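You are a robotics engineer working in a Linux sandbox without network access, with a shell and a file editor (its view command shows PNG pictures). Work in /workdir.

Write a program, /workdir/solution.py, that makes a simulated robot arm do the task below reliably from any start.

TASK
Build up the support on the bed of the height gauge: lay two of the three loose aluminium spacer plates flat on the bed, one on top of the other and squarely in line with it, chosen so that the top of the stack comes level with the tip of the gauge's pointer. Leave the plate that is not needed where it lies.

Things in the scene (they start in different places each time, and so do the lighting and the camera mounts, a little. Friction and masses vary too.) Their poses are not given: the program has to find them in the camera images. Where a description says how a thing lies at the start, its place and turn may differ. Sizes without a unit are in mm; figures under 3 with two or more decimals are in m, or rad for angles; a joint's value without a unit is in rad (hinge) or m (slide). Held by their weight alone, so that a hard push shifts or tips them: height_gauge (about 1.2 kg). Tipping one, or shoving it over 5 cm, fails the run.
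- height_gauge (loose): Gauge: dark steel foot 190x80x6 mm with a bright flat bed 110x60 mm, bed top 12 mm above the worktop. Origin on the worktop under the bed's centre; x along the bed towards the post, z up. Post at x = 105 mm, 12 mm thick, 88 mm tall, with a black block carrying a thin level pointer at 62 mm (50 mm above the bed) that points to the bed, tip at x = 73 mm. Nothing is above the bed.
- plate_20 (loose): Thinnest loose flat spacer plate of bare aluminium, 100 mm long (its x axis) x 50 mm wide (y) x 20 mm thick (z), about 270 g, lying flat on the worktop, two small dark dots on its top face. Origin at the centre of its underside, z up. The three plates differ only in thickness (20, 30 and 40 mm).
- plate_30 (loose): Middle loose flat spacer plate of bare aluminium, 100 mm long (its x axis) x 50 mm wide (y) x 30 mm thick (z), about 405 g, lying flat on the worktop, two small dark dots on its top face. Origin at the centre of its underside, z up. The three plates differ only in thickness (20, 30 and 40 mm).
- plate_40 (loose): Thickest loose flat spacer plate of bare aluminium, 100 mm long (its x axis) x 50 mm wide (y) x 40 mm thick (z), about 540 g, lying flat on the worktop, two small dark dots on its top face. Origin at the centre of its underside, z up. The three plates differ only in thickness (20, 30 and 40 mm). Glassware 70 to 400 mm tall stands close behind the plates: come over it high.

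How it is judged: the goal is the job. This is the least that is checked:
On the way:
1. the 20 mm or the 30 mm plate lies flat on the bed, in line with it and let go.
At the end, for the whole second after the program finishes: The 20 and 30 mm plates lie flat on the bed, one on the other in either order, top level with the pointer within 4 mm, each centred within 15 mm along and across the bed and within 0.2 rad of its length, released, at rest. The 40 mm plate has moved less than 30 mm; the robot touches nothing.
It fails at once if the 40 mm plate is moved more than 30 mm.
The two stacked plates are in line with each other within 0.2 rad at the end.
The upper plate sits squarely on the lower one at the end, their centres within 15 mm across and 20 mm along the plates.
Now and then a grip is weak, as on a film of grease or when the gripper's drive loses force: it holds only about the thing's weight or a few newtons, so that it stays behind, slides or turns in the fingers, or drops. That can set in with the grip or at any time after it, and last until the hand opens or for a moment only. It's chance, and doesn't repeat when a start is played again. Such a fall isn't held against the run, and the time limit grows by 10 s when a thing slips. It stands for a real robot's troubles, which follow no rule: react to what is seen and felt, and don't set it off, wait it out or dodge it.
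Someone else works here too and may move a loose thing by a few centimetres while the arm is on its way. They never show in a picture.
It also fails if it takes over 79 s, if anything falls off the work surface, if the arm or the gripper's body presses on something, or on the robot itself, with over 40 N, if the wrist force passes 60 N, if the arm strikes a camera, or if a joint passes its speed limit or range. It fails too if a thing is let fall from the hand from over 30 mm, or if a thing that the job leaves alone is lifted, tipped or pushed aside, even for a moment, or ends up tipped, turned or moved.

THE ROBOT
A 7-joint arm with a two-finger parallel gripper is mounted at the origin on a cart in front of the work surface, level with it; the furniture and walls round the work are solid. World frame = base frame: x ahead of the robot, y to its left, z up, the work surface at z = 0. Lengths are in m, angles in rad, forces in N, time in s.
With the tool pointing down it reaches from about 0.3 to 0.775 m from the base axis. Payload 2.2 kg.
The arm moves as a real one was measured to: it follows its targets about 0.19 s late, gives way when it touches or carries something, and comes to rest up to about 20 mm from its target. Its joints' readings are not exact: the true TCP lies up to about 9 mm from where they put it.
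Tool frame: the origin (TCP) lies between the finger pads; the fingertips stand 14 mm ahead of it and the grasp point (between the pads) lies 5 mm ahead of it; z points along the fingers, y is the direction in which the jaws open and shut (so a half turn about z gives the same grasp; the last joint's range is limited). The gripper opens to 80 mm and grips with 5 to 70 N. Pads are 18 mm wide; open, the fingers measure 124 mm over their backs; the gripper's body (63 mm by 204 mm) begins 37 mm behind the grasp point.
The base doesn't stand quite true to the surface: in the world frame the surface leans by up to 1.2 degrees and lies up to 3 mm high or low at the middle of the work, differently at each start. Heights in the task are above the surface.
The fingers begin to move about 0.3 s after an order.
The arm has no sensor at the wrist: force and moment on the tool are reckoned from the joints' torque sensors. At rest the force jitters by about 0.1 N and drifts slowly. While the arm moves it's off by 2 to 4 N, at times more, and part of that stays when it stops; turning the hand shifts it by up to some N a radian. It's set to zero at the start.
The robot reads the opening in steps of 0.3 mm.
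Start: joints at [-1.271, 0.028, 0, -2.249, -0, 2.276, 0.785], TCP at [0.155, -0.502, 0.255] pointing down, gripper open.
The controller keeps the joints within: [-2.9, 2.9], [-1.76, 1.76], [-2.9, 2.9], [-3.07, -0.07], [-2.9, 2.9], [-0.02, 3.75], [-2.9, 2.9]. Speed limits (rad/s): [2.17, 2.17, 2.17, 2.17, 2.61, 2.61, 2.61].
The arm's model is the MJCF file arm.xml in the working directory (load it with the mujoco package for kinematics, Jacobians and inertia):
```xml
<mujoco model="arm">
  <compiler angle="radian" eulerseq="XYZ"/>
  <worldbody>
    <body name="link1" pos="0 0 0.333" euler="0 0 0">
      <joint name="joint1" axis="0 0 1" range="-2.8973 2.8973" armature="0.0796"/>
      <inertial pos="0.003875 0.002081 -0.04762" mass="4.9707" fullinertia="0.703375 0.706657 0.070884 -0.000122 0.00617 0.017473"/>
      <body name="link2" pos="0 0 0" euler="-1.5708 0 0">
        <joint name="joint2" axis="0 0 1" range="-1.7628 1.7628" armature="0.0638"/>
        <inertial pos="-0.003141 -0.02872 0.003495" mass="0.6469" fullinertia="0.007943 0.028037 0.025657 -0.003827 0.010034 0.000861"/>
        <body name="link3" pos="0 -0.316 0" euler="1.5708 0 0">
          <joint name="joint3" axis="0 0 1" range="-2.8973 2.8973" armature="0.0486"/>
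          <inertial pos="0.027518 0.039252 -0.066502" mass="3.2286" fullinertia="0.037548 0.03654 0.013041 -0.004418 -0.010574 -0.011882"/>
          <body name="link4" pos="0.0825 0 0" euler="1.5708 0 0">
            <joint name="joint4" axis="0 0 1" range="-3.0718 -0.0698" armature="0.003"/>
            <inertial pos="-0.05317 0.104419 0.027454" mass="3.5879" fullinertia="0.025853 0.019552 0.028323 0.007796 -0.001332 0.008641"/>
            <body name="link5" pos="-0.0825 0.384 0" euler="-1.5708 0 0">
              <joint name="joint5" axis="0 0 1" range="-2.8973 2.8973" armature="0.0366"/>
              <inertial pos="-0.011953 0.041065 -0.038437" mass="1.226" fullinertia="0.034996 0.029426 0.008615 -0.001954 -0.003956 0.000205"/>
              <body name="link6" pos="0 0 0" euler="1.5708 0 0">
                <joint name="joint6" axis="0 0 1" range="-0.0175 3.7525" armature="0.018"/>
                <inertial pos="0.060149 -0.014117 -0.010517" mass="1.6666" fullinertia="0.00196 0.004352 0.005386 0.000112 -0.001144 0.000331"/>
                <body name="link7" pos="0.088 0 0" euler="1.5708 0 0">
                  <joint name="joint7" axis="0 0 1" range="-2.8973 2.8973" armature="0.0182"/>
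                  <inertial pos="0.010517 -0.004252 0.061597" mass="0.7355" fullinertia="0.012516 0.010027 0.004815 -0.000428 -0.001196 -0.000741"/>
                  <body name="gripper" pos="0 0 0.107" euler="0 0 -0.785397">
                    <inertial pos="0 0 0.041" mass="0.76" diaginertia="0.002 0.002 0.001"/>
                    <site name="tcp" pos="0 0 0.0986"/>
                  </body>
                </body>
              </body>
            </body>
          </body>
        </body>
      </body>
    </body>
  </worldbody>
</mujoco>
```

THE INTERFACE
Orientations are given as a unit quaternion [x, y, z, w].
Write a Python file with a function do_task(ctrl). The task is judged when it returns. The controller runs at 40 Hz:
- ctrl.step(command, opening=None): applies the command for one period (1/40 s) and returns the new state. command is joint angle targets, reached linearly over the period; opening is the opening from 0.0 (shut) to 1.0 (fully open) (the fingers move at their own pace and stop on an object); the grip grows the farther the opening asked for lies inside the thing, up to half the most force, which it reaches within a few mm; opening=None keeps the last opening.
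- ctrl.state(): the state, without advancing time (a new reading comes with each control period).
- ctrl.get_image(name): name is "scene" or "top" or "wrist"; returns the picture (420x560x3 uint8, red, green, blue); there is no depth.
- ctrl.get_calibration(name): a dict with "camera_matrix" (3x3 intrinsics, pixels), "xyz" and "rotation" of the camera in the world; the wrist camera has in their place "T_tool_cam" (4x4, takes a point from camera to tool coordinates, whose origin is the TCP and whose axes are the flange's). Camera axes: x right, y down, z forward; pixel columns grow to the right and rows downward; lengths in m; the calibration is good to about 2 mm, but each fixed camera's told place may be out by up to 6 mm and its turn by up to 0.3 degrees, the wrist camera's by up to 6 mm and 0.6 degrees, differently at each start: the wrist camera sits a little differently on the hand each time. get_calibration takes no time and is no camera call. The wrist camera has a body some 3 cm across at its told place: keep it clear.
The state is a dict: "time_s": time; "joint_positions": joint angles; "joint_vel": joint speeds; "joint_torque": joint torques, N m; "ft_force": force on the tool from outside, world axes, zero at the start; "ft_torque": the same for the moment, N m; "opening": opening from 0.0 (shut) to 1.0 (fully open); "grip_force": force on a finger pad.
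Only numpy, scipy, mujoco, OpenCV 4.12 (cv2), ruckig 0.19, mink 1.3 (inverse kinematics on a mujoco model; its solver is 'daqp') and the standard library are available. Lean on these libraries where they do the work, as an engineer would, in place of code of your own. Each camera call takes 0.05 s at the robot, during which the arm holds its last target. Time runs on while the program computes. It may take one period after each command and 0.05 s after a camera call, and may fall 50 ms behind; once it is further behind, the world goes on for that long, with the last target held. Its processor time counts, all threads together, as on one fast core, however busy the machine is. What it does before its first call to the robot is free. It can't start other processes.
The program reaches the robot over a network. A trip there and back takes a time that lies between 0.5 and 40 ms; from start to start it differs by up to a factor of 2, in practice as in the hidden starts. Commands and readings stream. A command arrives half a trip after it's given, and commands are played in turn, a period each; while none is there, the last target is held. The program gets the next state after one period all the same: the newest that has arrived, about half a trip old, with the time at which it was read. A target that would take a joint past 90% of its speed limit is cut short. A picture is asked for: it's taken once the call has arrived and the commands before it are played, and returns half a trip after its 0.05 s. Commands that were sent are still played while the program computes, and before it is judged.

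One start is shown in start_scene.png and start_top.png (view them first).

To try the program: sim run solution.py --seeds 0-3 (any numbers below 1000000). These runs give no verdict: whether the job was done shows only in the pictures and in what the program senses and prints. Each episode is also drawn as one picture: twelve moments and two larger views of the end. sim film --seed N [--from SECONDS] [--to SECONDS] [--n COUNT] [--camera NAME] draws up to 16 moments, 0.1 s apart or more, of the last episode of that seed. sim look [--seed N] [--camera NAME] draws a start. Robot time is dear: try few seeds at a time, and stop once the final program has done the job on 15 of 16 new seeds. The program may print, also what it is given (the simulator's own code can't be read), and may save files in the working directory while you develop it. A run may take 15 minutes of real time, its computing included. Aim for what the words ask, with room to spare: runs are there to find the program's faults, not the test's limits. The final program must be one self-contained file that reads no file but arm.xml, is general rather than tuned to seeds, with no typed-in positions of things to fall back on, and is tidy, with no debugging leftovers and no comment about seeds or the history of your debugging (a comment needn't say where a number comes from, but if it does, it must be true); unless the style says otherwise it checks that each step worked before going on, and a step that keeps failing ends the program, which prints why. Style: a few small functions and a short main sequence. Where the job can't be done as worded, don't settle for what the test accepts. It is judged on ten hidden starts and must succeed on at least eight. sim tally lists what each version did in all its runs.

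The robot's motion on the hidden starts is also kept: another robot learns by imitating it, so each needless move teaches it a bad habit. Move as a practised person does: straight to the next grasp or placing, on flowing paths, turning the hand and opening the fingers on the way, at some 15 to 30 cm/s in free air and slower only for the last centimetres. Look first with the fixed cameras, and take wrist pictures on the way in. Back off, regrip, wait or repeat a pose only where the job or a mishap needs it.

View /workdir/start_scene.png

View /workdir/start_top.png

```bash
cd /workdir; ls -la; sim --help; sim run --help; sim look --help; nproc; python -V
```

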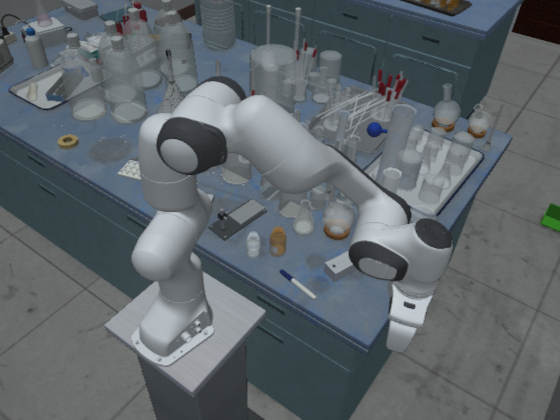

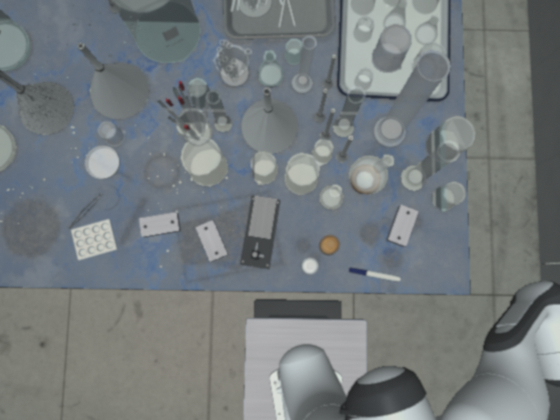

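```text
total 596
drwxr-xr-x  3 agent agent   4096 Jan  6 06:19 .
drwxr-xr-x 23 root  root    4096 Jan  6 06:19 ..
-rw-r--r--  1 agent agent   2543 Jan  1  1970 arm.xml
drwxr-xr-x  2 agent agent   4096 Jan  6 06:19 pics
-rw-r--r--  1 agent agent 335230 Jan  1  1970 start_scene.png
-rw-r--r--  1 agent agent 256947 Jan  1  1970 start_top.png
usage: sim [-h] {run,look,film,tally} ...

positional arguments:
  {run,look,film,tally}

options:
  -h, --help            show this help message and exit
usage: sim run [-h] [--seeds SEEDS] [--film] program

positional arguments:
  program

options:
  -h, --help     show this help message and exit
  --seeds SEEDS
  --film
usage: sim look [-h] [--seed SEED] [--camera CAMERA]

options:
  -h, --help       show this help message and exit
  --seed SEED
  --camera CAMERA
4
Python 3.13.15
```

```bash
cd /workdir; mkdir -p data; cat > grab.py <<'E'
import numpy as np, cv2, pickle, time, os
def do_task(ctrl):
    d={}
    for n in ("scene","top","wrist"):
        d[n]=ctrl.get_image(n); d[n+"_cal"]=ctrl.get_calibration(n)
    d["state"]=ctrl.state()
    k=len([f for f in os.listdir("data") if f.startswith("start")])
    pickle.dump(d,open(f"data/start{k}.pkl","wb"))
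    if k==0: print({a:b for a,b in d.items() if a not in ("scene","top","wrist")})
E
time sim run grab.py --seeds 0-7; ls data pics
```

```text
seed 0: ran (1.46 s)
  peaks (forces smoothed over 0.04 s; joint_speed as a share of its limit): {'wrist_N': 0.05, 'joint_speed': 0.0}
seed 1: ran (1.46 s)
  peaks (forces smoothed over 0.04 s; joint_speed as a share of its limit): {'wrist_N': 0.06, 'joint_speed': 0.0}
seed 2: ran (1.47 s)
  peaks (forces smoothed over 0.04 s; joint_speed as a share of its limit): {'wrist_N': 0.05, 'joint_speed': 0.0}
  printed:
    {'scene_cal': {'camera_matrix': array([[509.52957628,   0.        , 270.01435836],
           [  0.        , 509.52957628, 213.76905562],
           [  0.        ,   0.        ,   1.        ]]), 'xyz': array([-0.52670394, -0.67205691,  1.15491747]), 'rotation': array([ 0.8190154 , -0.41417545,  0.17538828, -0.3562463 ])}, 'top_cal': {'camera_matrix': array([[506.8691668 ,   0.        , 288.21068557],
           [  0.        , 506.8691668 , 211.28379911],
           [  0.        ,   0.        ,   1.        ]]), 'xyz': array([0.2507993 , 0.03949241, 1.36213652]), 'rotation': array([-0.69459301,  0.71616652, -0.04117134,  0.054323  ])}, 'wrist_cal': {'camera_matrix': array([[346.74940614,   0.        , 282.66574618],
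           [  0.        , 346.74940614, 206.87927213],
           [  0.        ,   0.        ,   1.        ]]), 'T_tool_cam': array([[-5.05962523e-04, -9.44420160e-01, -3.28740483e-01,
             7.08621243e-02],
           [ 9.99999736e-01, -6.49397815e-04,  3.26525039e-04,
            -4.35858035e-03],
           [-5.21860181e-04, -3.28740231e-01,  9.44420239e-01,
            -7.88825741e-02],
           [ 0.00000000e+00,  0.00000000e+00,  0.00000000e+00,
             1.00000000e+00]])}, 'state': {'time_s': 0.1667, 'joint_positions': array([-1.27108660e+00,  3.43751022e-02,  9.17383151e-05, -2.24835376e+00,
            5.65926295e-06,  2.27640026e+00,  7.85379860e-01]), 'joint_vel': array([-2.03823832e-04, -1.09568316e-04, -8.32573384e-04, -9.77864075e-05,
           -1.89406659e-07, -3.11666487e-04,  3.44596710e-04]), 'joint_torque': array([-2.42830008e-01, -3.00239607e+01, -1.63413663e-01,  2.15153339e+01,
            4.70097940e-01,  2.50738132e+00, -2.80593827e-02]), 'ft_force': array([-0.04453245, -0.01246122, -0.05101271]), 'ft_torque': array([ 0.00635432,  0.00157026, -0.00772707]), 'grip_force': 0.0, 'opening': 0.9999503105590062}}
seed 3: ran (1.46 s)
  peaks (forces smoothed over 0.04 s; joint_speed as a share of its limit): {'wrist_N': 0.07, 'joint_speed': 0.0}
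seed 4: ran (1.46 s)
  peaks (forces smoothed over 0.04 s; joint_speed as a share of its limit): {'wrist_N': 0.07, 'joint_speed': 0.0}
seed 5: ran (1.46 s)
  peaks (forces smoothed over 0.04 s; joint_speed as a share of its limit): {'wrist_N': 0.05, 'joint_speed': 0.0}
seed 6: ran (1.46 s)
  peaks (forces smoothed over 0.04 s; joint_speed as a share of its limit): {'wrist_N': 0.08, 'joint_speed': 0.0}
seed 7: ran (1.46 s)
  peaks (forces smoothed over 0.04 s; joint_speed as a share of its limit): {'wrist_N': 0.06, 'joint_speed': 0.0}
8 run
data:
start0.pkl
start1.pkl
start2.pkl
start3.pkl
start4.pkl
start5.pkl
start6.pkl
start7.pkl

pics:

real	1m19.487s
user	0m0.042s
sys	0m0.029s
```

```bash
cd /workdir; cat > v.py <<'E'
import numpy as np, cv2, pickle
from scipy.spatial.transform import Rotation as R
def ortho(img,cal,z=0.03,res=0.001):
    xs=np.arange(0.72,0.2,-res); ys=np.arange(0.55,-0.55,-res)
    X,Y=np.meshgrid(xs,ys,indexing='ij')
    P=np.stack([X,Y,np.full_like(X,z)],-1)
    c=(P-cal['xyz'])@R.from_quat(cal['rotation']).as_matrix()
    u=c@cal['camera_matrix'].T; u=(u[...,:2]/u[...,2:]).astype(np.float32)
    return cv2.remap(img,u[...,0],u[...,1],cv2.INTER_CUBIC)
if __name__=="__main__":
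  D=[pickle.load(open(f"data/start{k}.pkl","rb")) for k in range(8)]
  for d in D: print(d['top_cal']['xyz'],d['scene_cal']['xyz'],d['wrist_cal']['T_tool_cam'][:3,3])
  o=[ortho(d['top'],d['top_cal']) for d in D]
  cv2.imwrite("a.png",np.vstack([np.hstack(o[i:i+2]) for i in (0,2,4,6)])[...,::-1])
  o=[d['scene'] for d in D]+[D[0]['wrist']]
  cv2.imwrite("b.png",np.vstack([np.hstack(o[i:i+3]) for i in (0,3,6)])[...,::-1])
E
python v.py
```

View /workdir/a.png

View /workdir/b.png

```text
[0.2507993  0.03949241 1.36213652] [-0.52670394 -0.67205691  1.15491747] [ 0.07086212 -0.00435858 -0.07888257]
[0.24393401 0.05017259 1.35246577] [-0.53609324 -0.65094015  1.14764789] [ 0.07085947 -0.00436108 -0.07888712]
[0.29144531 0.06739112 1.33709214] [-0.48237764 -0.63596772  1.17901942] [ 0.07085828 -0.00436031 -0.07888615]
[0.27001144 0.06168082 1.34197434] [-0.51754353 -0.66853764  1.15532466] [ 0.07085868 -0.00436207 -0.07888883]
[0.28687096 0.06983024 1.33597038] [-0.49306844 -0.62858797  1.20081453] [ 0.07085695 -0.00436013 -0.07888613]
[0.24510471 0.04128268 1.36168304] [-0.5125099  -0.64747729  1.15033758] [ 0.07086245 -0.00435971 -0.07888432]
[0.27190614 0.04202457 1.36463616] [-0.48333754 -0.6312645   1.19961873] [ 0.0708583  -0.00436059 -0.07888659]
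[0.25757768 0.05455127 1.33012908] [-0.54191002 -0.66767959  1.13929514] [ 0.0708557  -0.00435895 -0.0788845 ]
```

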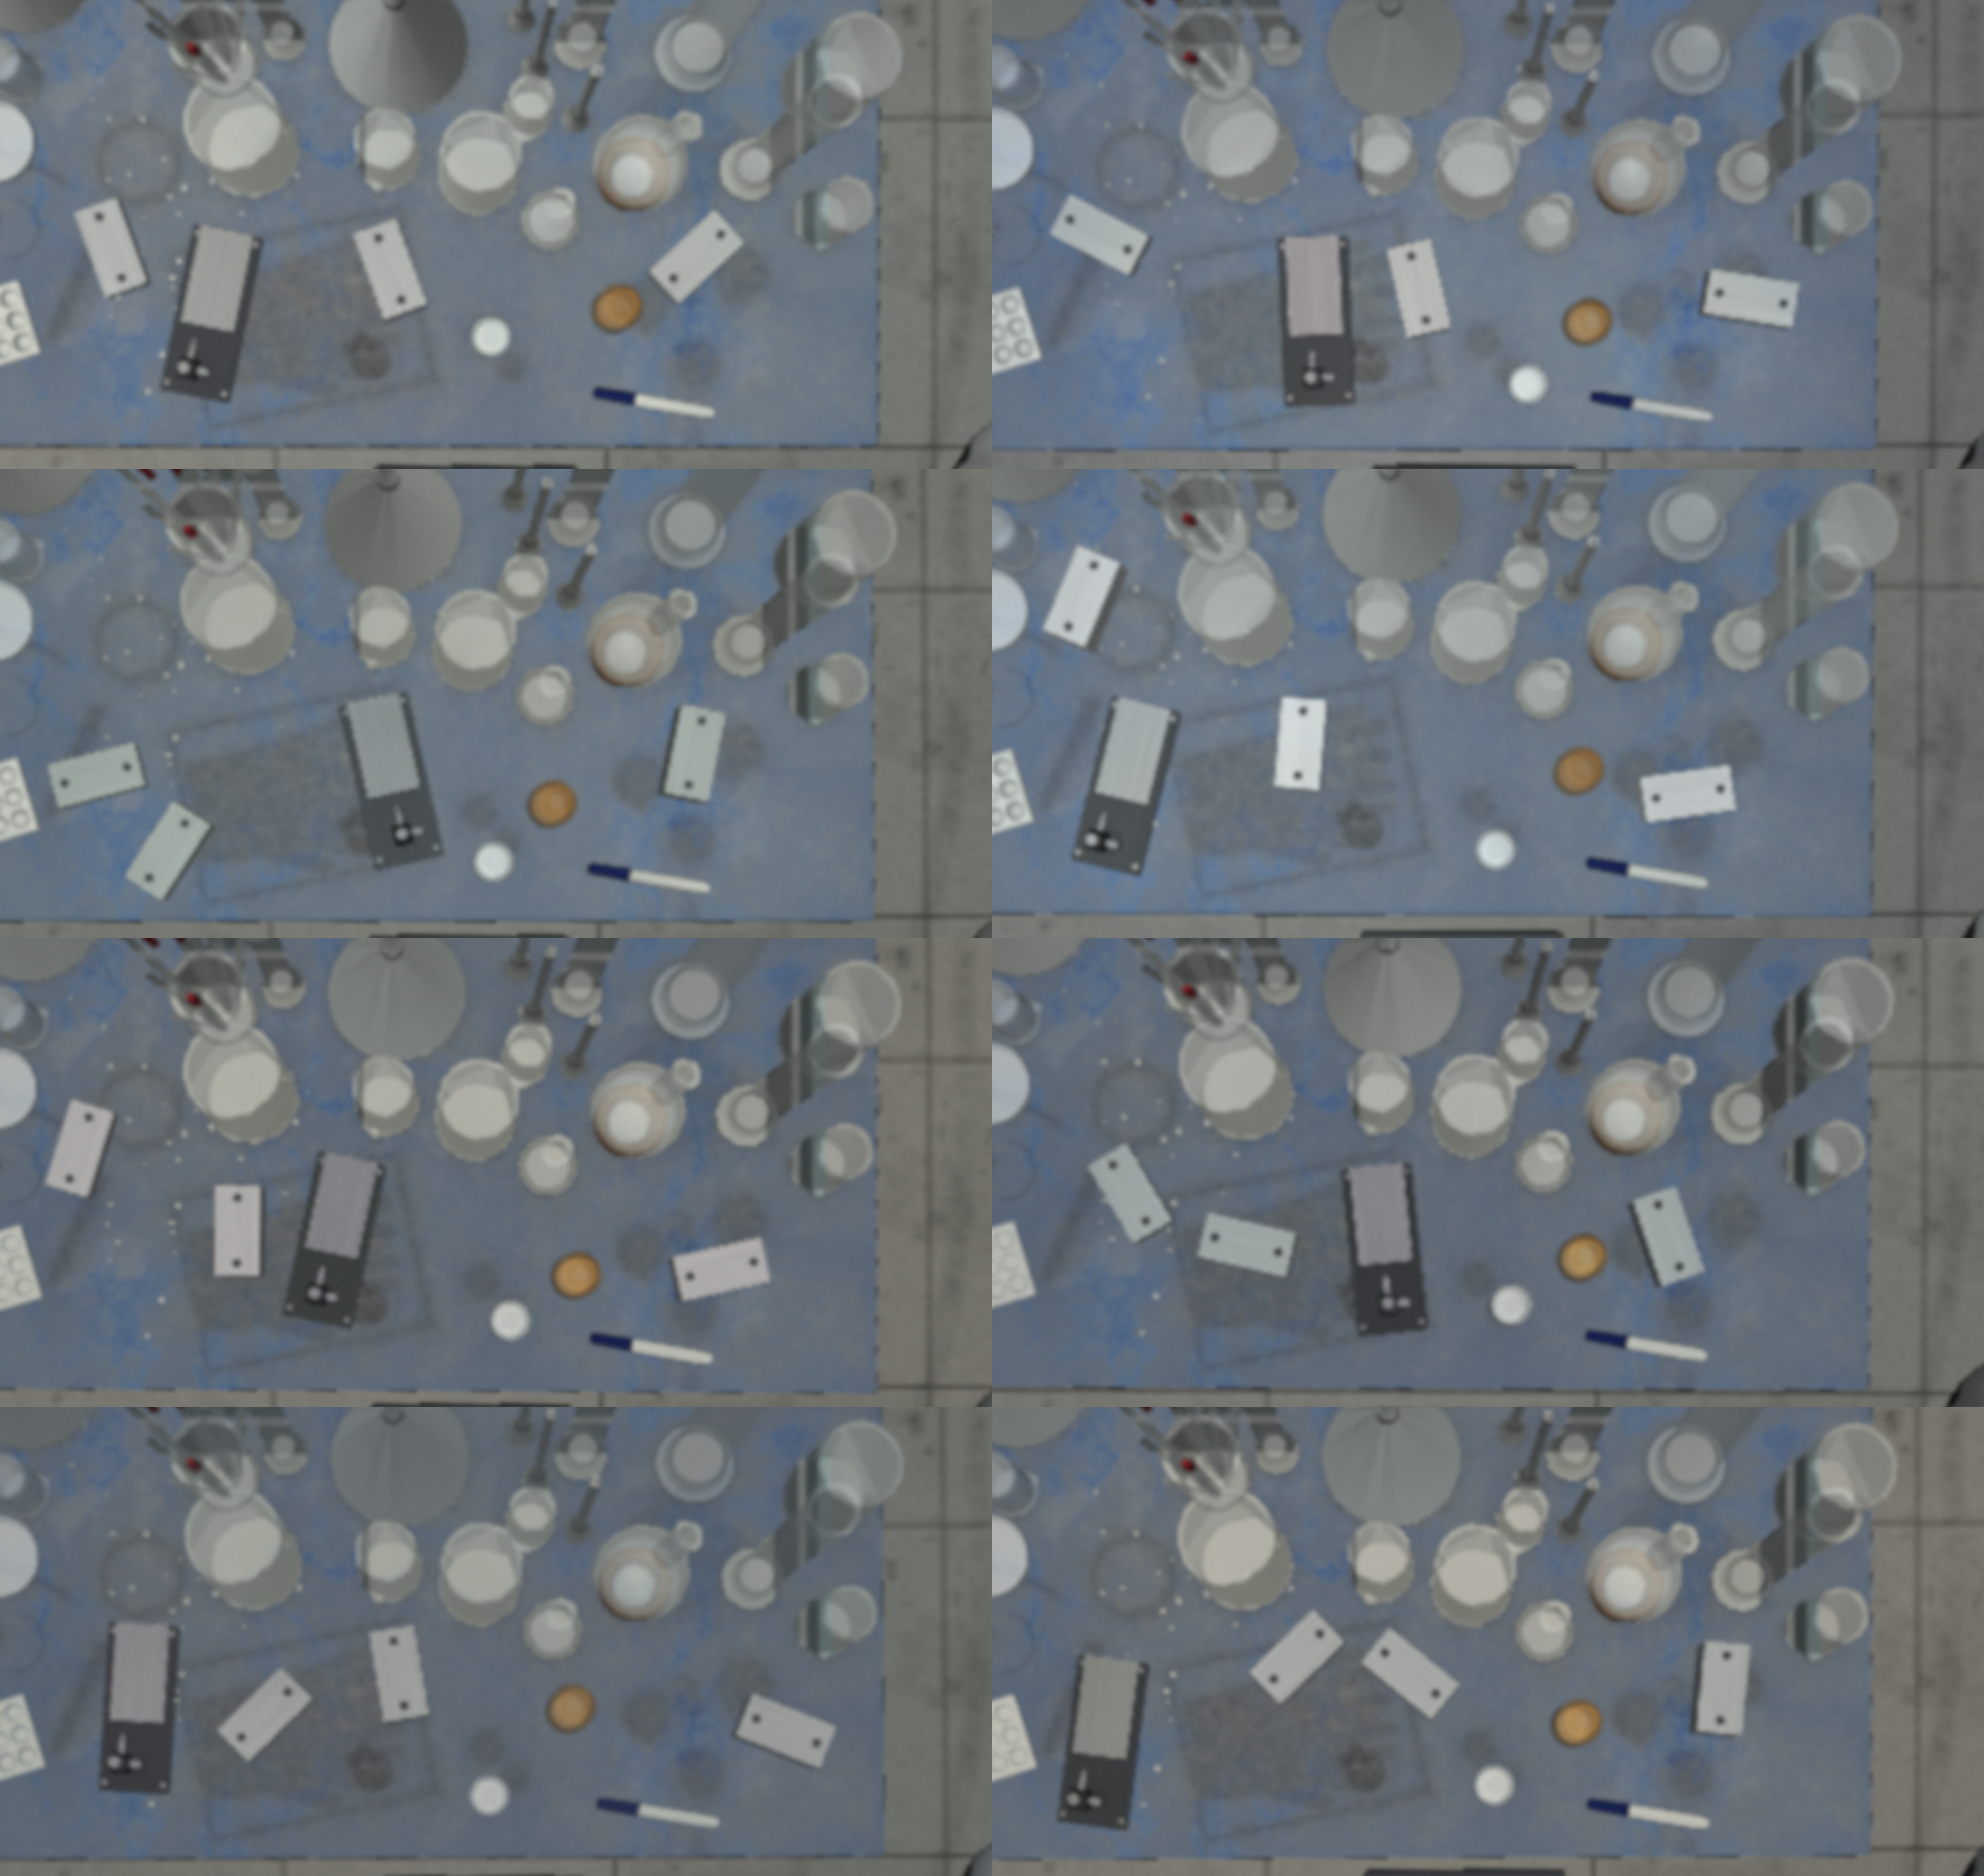

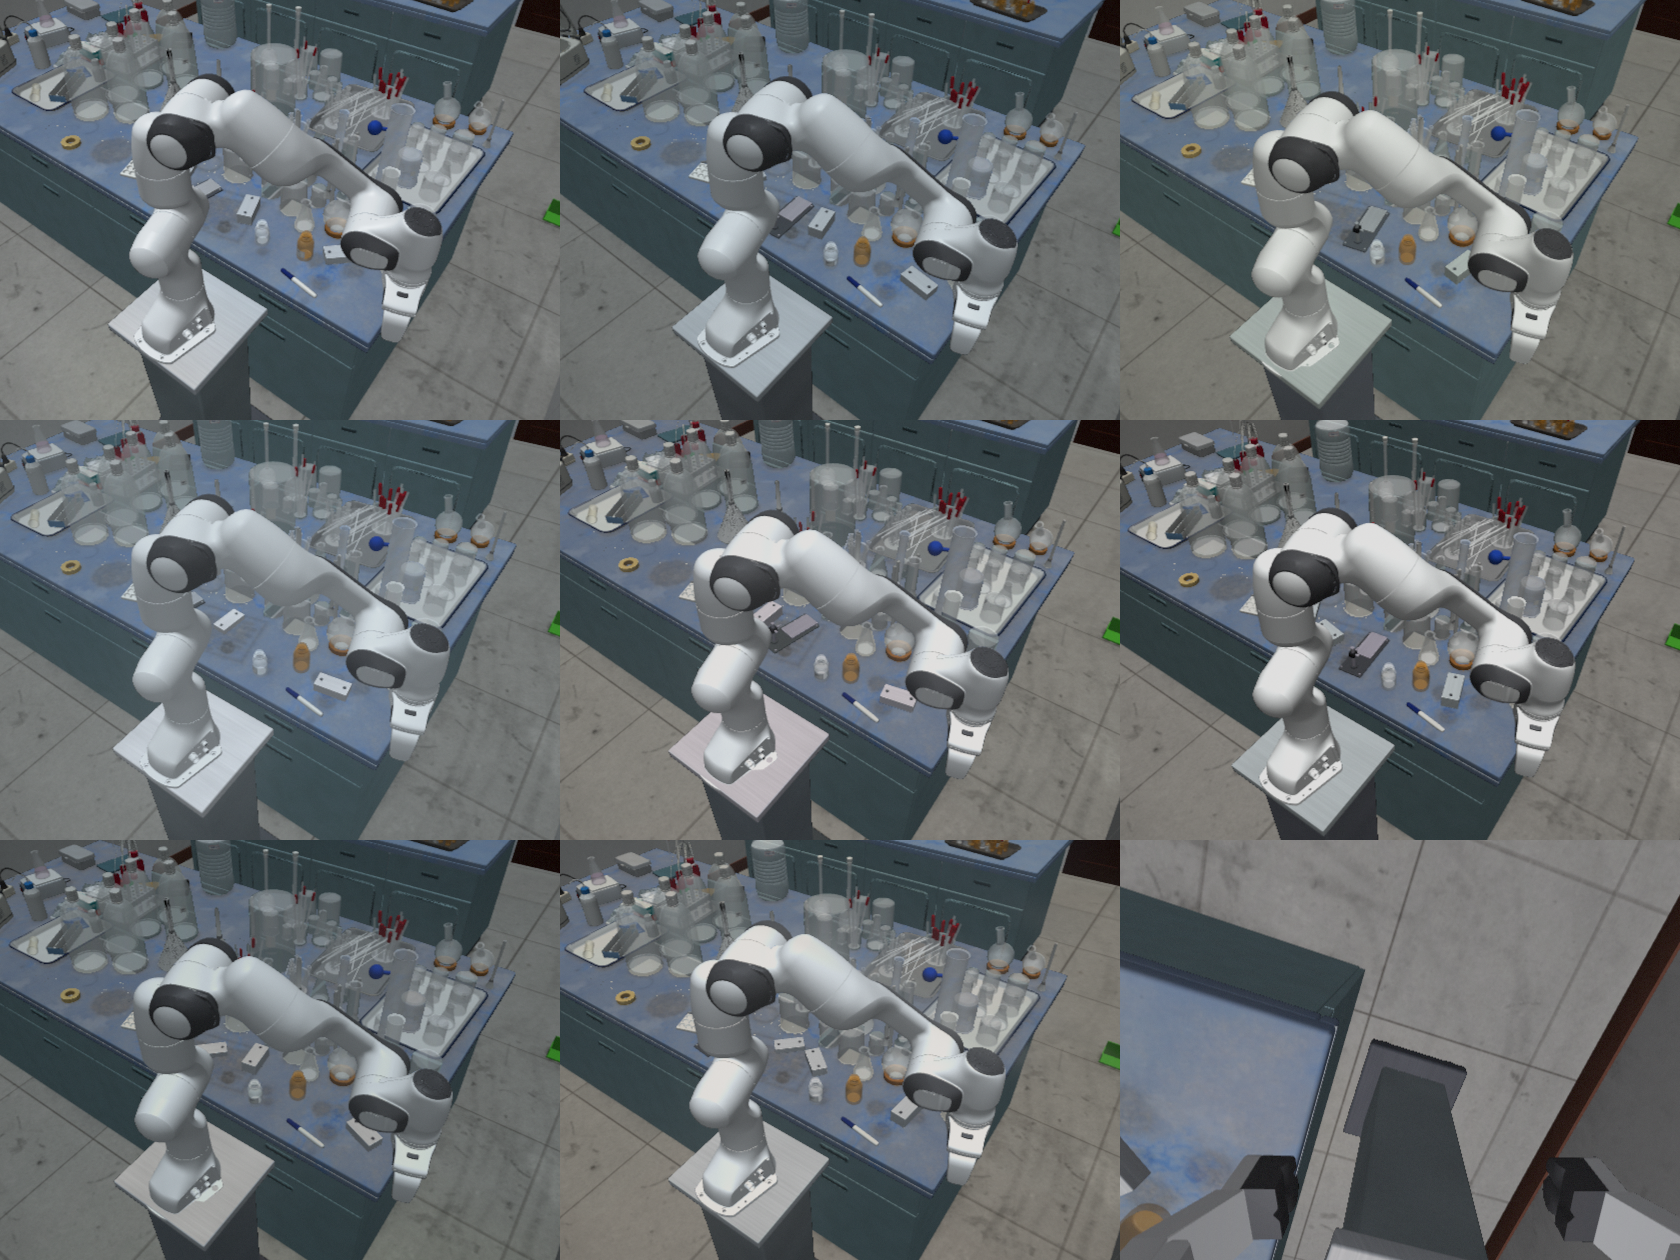

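```bash
cd /workdir; cat > survey.py <<'E'
import numpy as np, cv2, pickle, mujoco, mink, time
from ruckig import Ruckig, InputParameter, OutputParameter, Result
from scipy.spatial.transform import Rotation as R
m=mujoco.MjModel.from_xml_path("arm.xml")
def do_task(ctrl):
    s=ctrl.state(); cfg=mink.Configuration(m); cfg.update(s["joint_positions"])
    T=cfg.get_transform_frame_to_world("tcp","site").as_matrix()
    task=mink.FrameTask("tcp","site",1.0,1.0); post=mink.PostureTask(m,[0,0,.05,0,0,0,0]); post.set_target(np.zeros(7))
    otg=Ruckig(4,.025); i=InputParameter(4); o=OutputParameter(4)
    i.current_position=[*T[:3,3],np.arctan2(T[1,0],T[0,0])]; print(i.current_position)
    i.max_velocity=[.25,.25,.25,1.3]; i.max_acceleration=[.7,.7,.7,3]; i.max_jerk=[4,4,4,15]
    log=[];pics=[]
    cal={n:ctrl.get_calibration(n) for n in("top","scene","wrist")}
    def pic(n):
        a=ctrl.state(); im=ctrl.get_image(n); b=ctrl.state(); pics.append((n,im,a,b,len(log)))
    def step(op=None):
        r=otg.update(i,o); o.pass_to_input(i); p=o.new_position
        Rm=R.from_euler("z",p[3]).as_matrix()@np.diag([1,-1,-1.])
        task.set_target(mink.SE3.from_rotation_and_translation(mink.SO3.from_matrix(Rm),np.array(p[:3])))
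        for _ in range(2): cfg.integrate_inplace(mink.solve_ik(cfg,[task,post],.025,"daqp",1e-6),.025)
        s=ctrl.step(cfg.q.copy(),op); log.append((list(p),cfg.q.copy(),s)); return r
    pic("top");pic("scene");pic("wrist")
    for w in [(.33,-.38,.25,-.5),(.36,-.22,.25,0),(.36,-.02,.25,0),(.38,.2,.25,0),(.38,.38,.25,0),(.38,.2,.17,0),(.38,.2,.25,1.57)]:
        i.target_position=w;k=0
        while step()==Result.Working:
            k+=1
            if k%12==0: pic("wrist")
        for _ in range(24): step()
        pic("wrist");pic("scene");pic("top")
    for k in range(40): step(0.625)
    pic("wrist")
    for k in range(40): step(0.)
    pic("wrist")
    pickle.dump((cal,log,pics),open("data/survey_%d.pkl"%(cal["top"]["xyz"][0]*1e5),"wb"))
E
time sim run survey.py --seeds 2-3; ls data pics
```

```text
seed 2: ran (20.4 s)
  peaks (forces smoothed over 0.04 s; joint_speed as a share of its limit): {'wrist_N': 1.35, 'joint_speed': 0.48}
  printed:
    [0.15495510452736608, -0.5012343095834219, 0.25142144228001284, -1.2709742754252584]
seed 3: ran (20.1 s, 0.06 s of it while the program computed)
  peaks (forces smoothed over 0.04 s; joint_speed as a share of its limit): {'wrist_N': 1.33, 'joint_speed': 0.48}; upsets: ['plate_20 was moved 25 mm at 10.0 s']
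  printed:
    [0.15494387680872165, -0.5012343597299662, 0.2514331845872302, -1.2710206167652012]
seed 2 drawn, picture: /workdir/pics/film_10_2.png
seed 3 drawn, picture: /workdir/pics/film_10_3.png
2 run
data:
start0.pkl
start1.pkl
start2.pkl
start3.pkl
start4.pkl
start5.pkl
start6.pkl
start7.pkl
survey_24393.pkl
survey_25079.pkl

pics:
film_10_2.png
film_10_3.png

real	1m25.009s
user	0m0.056s
sys	0m0.050s
```

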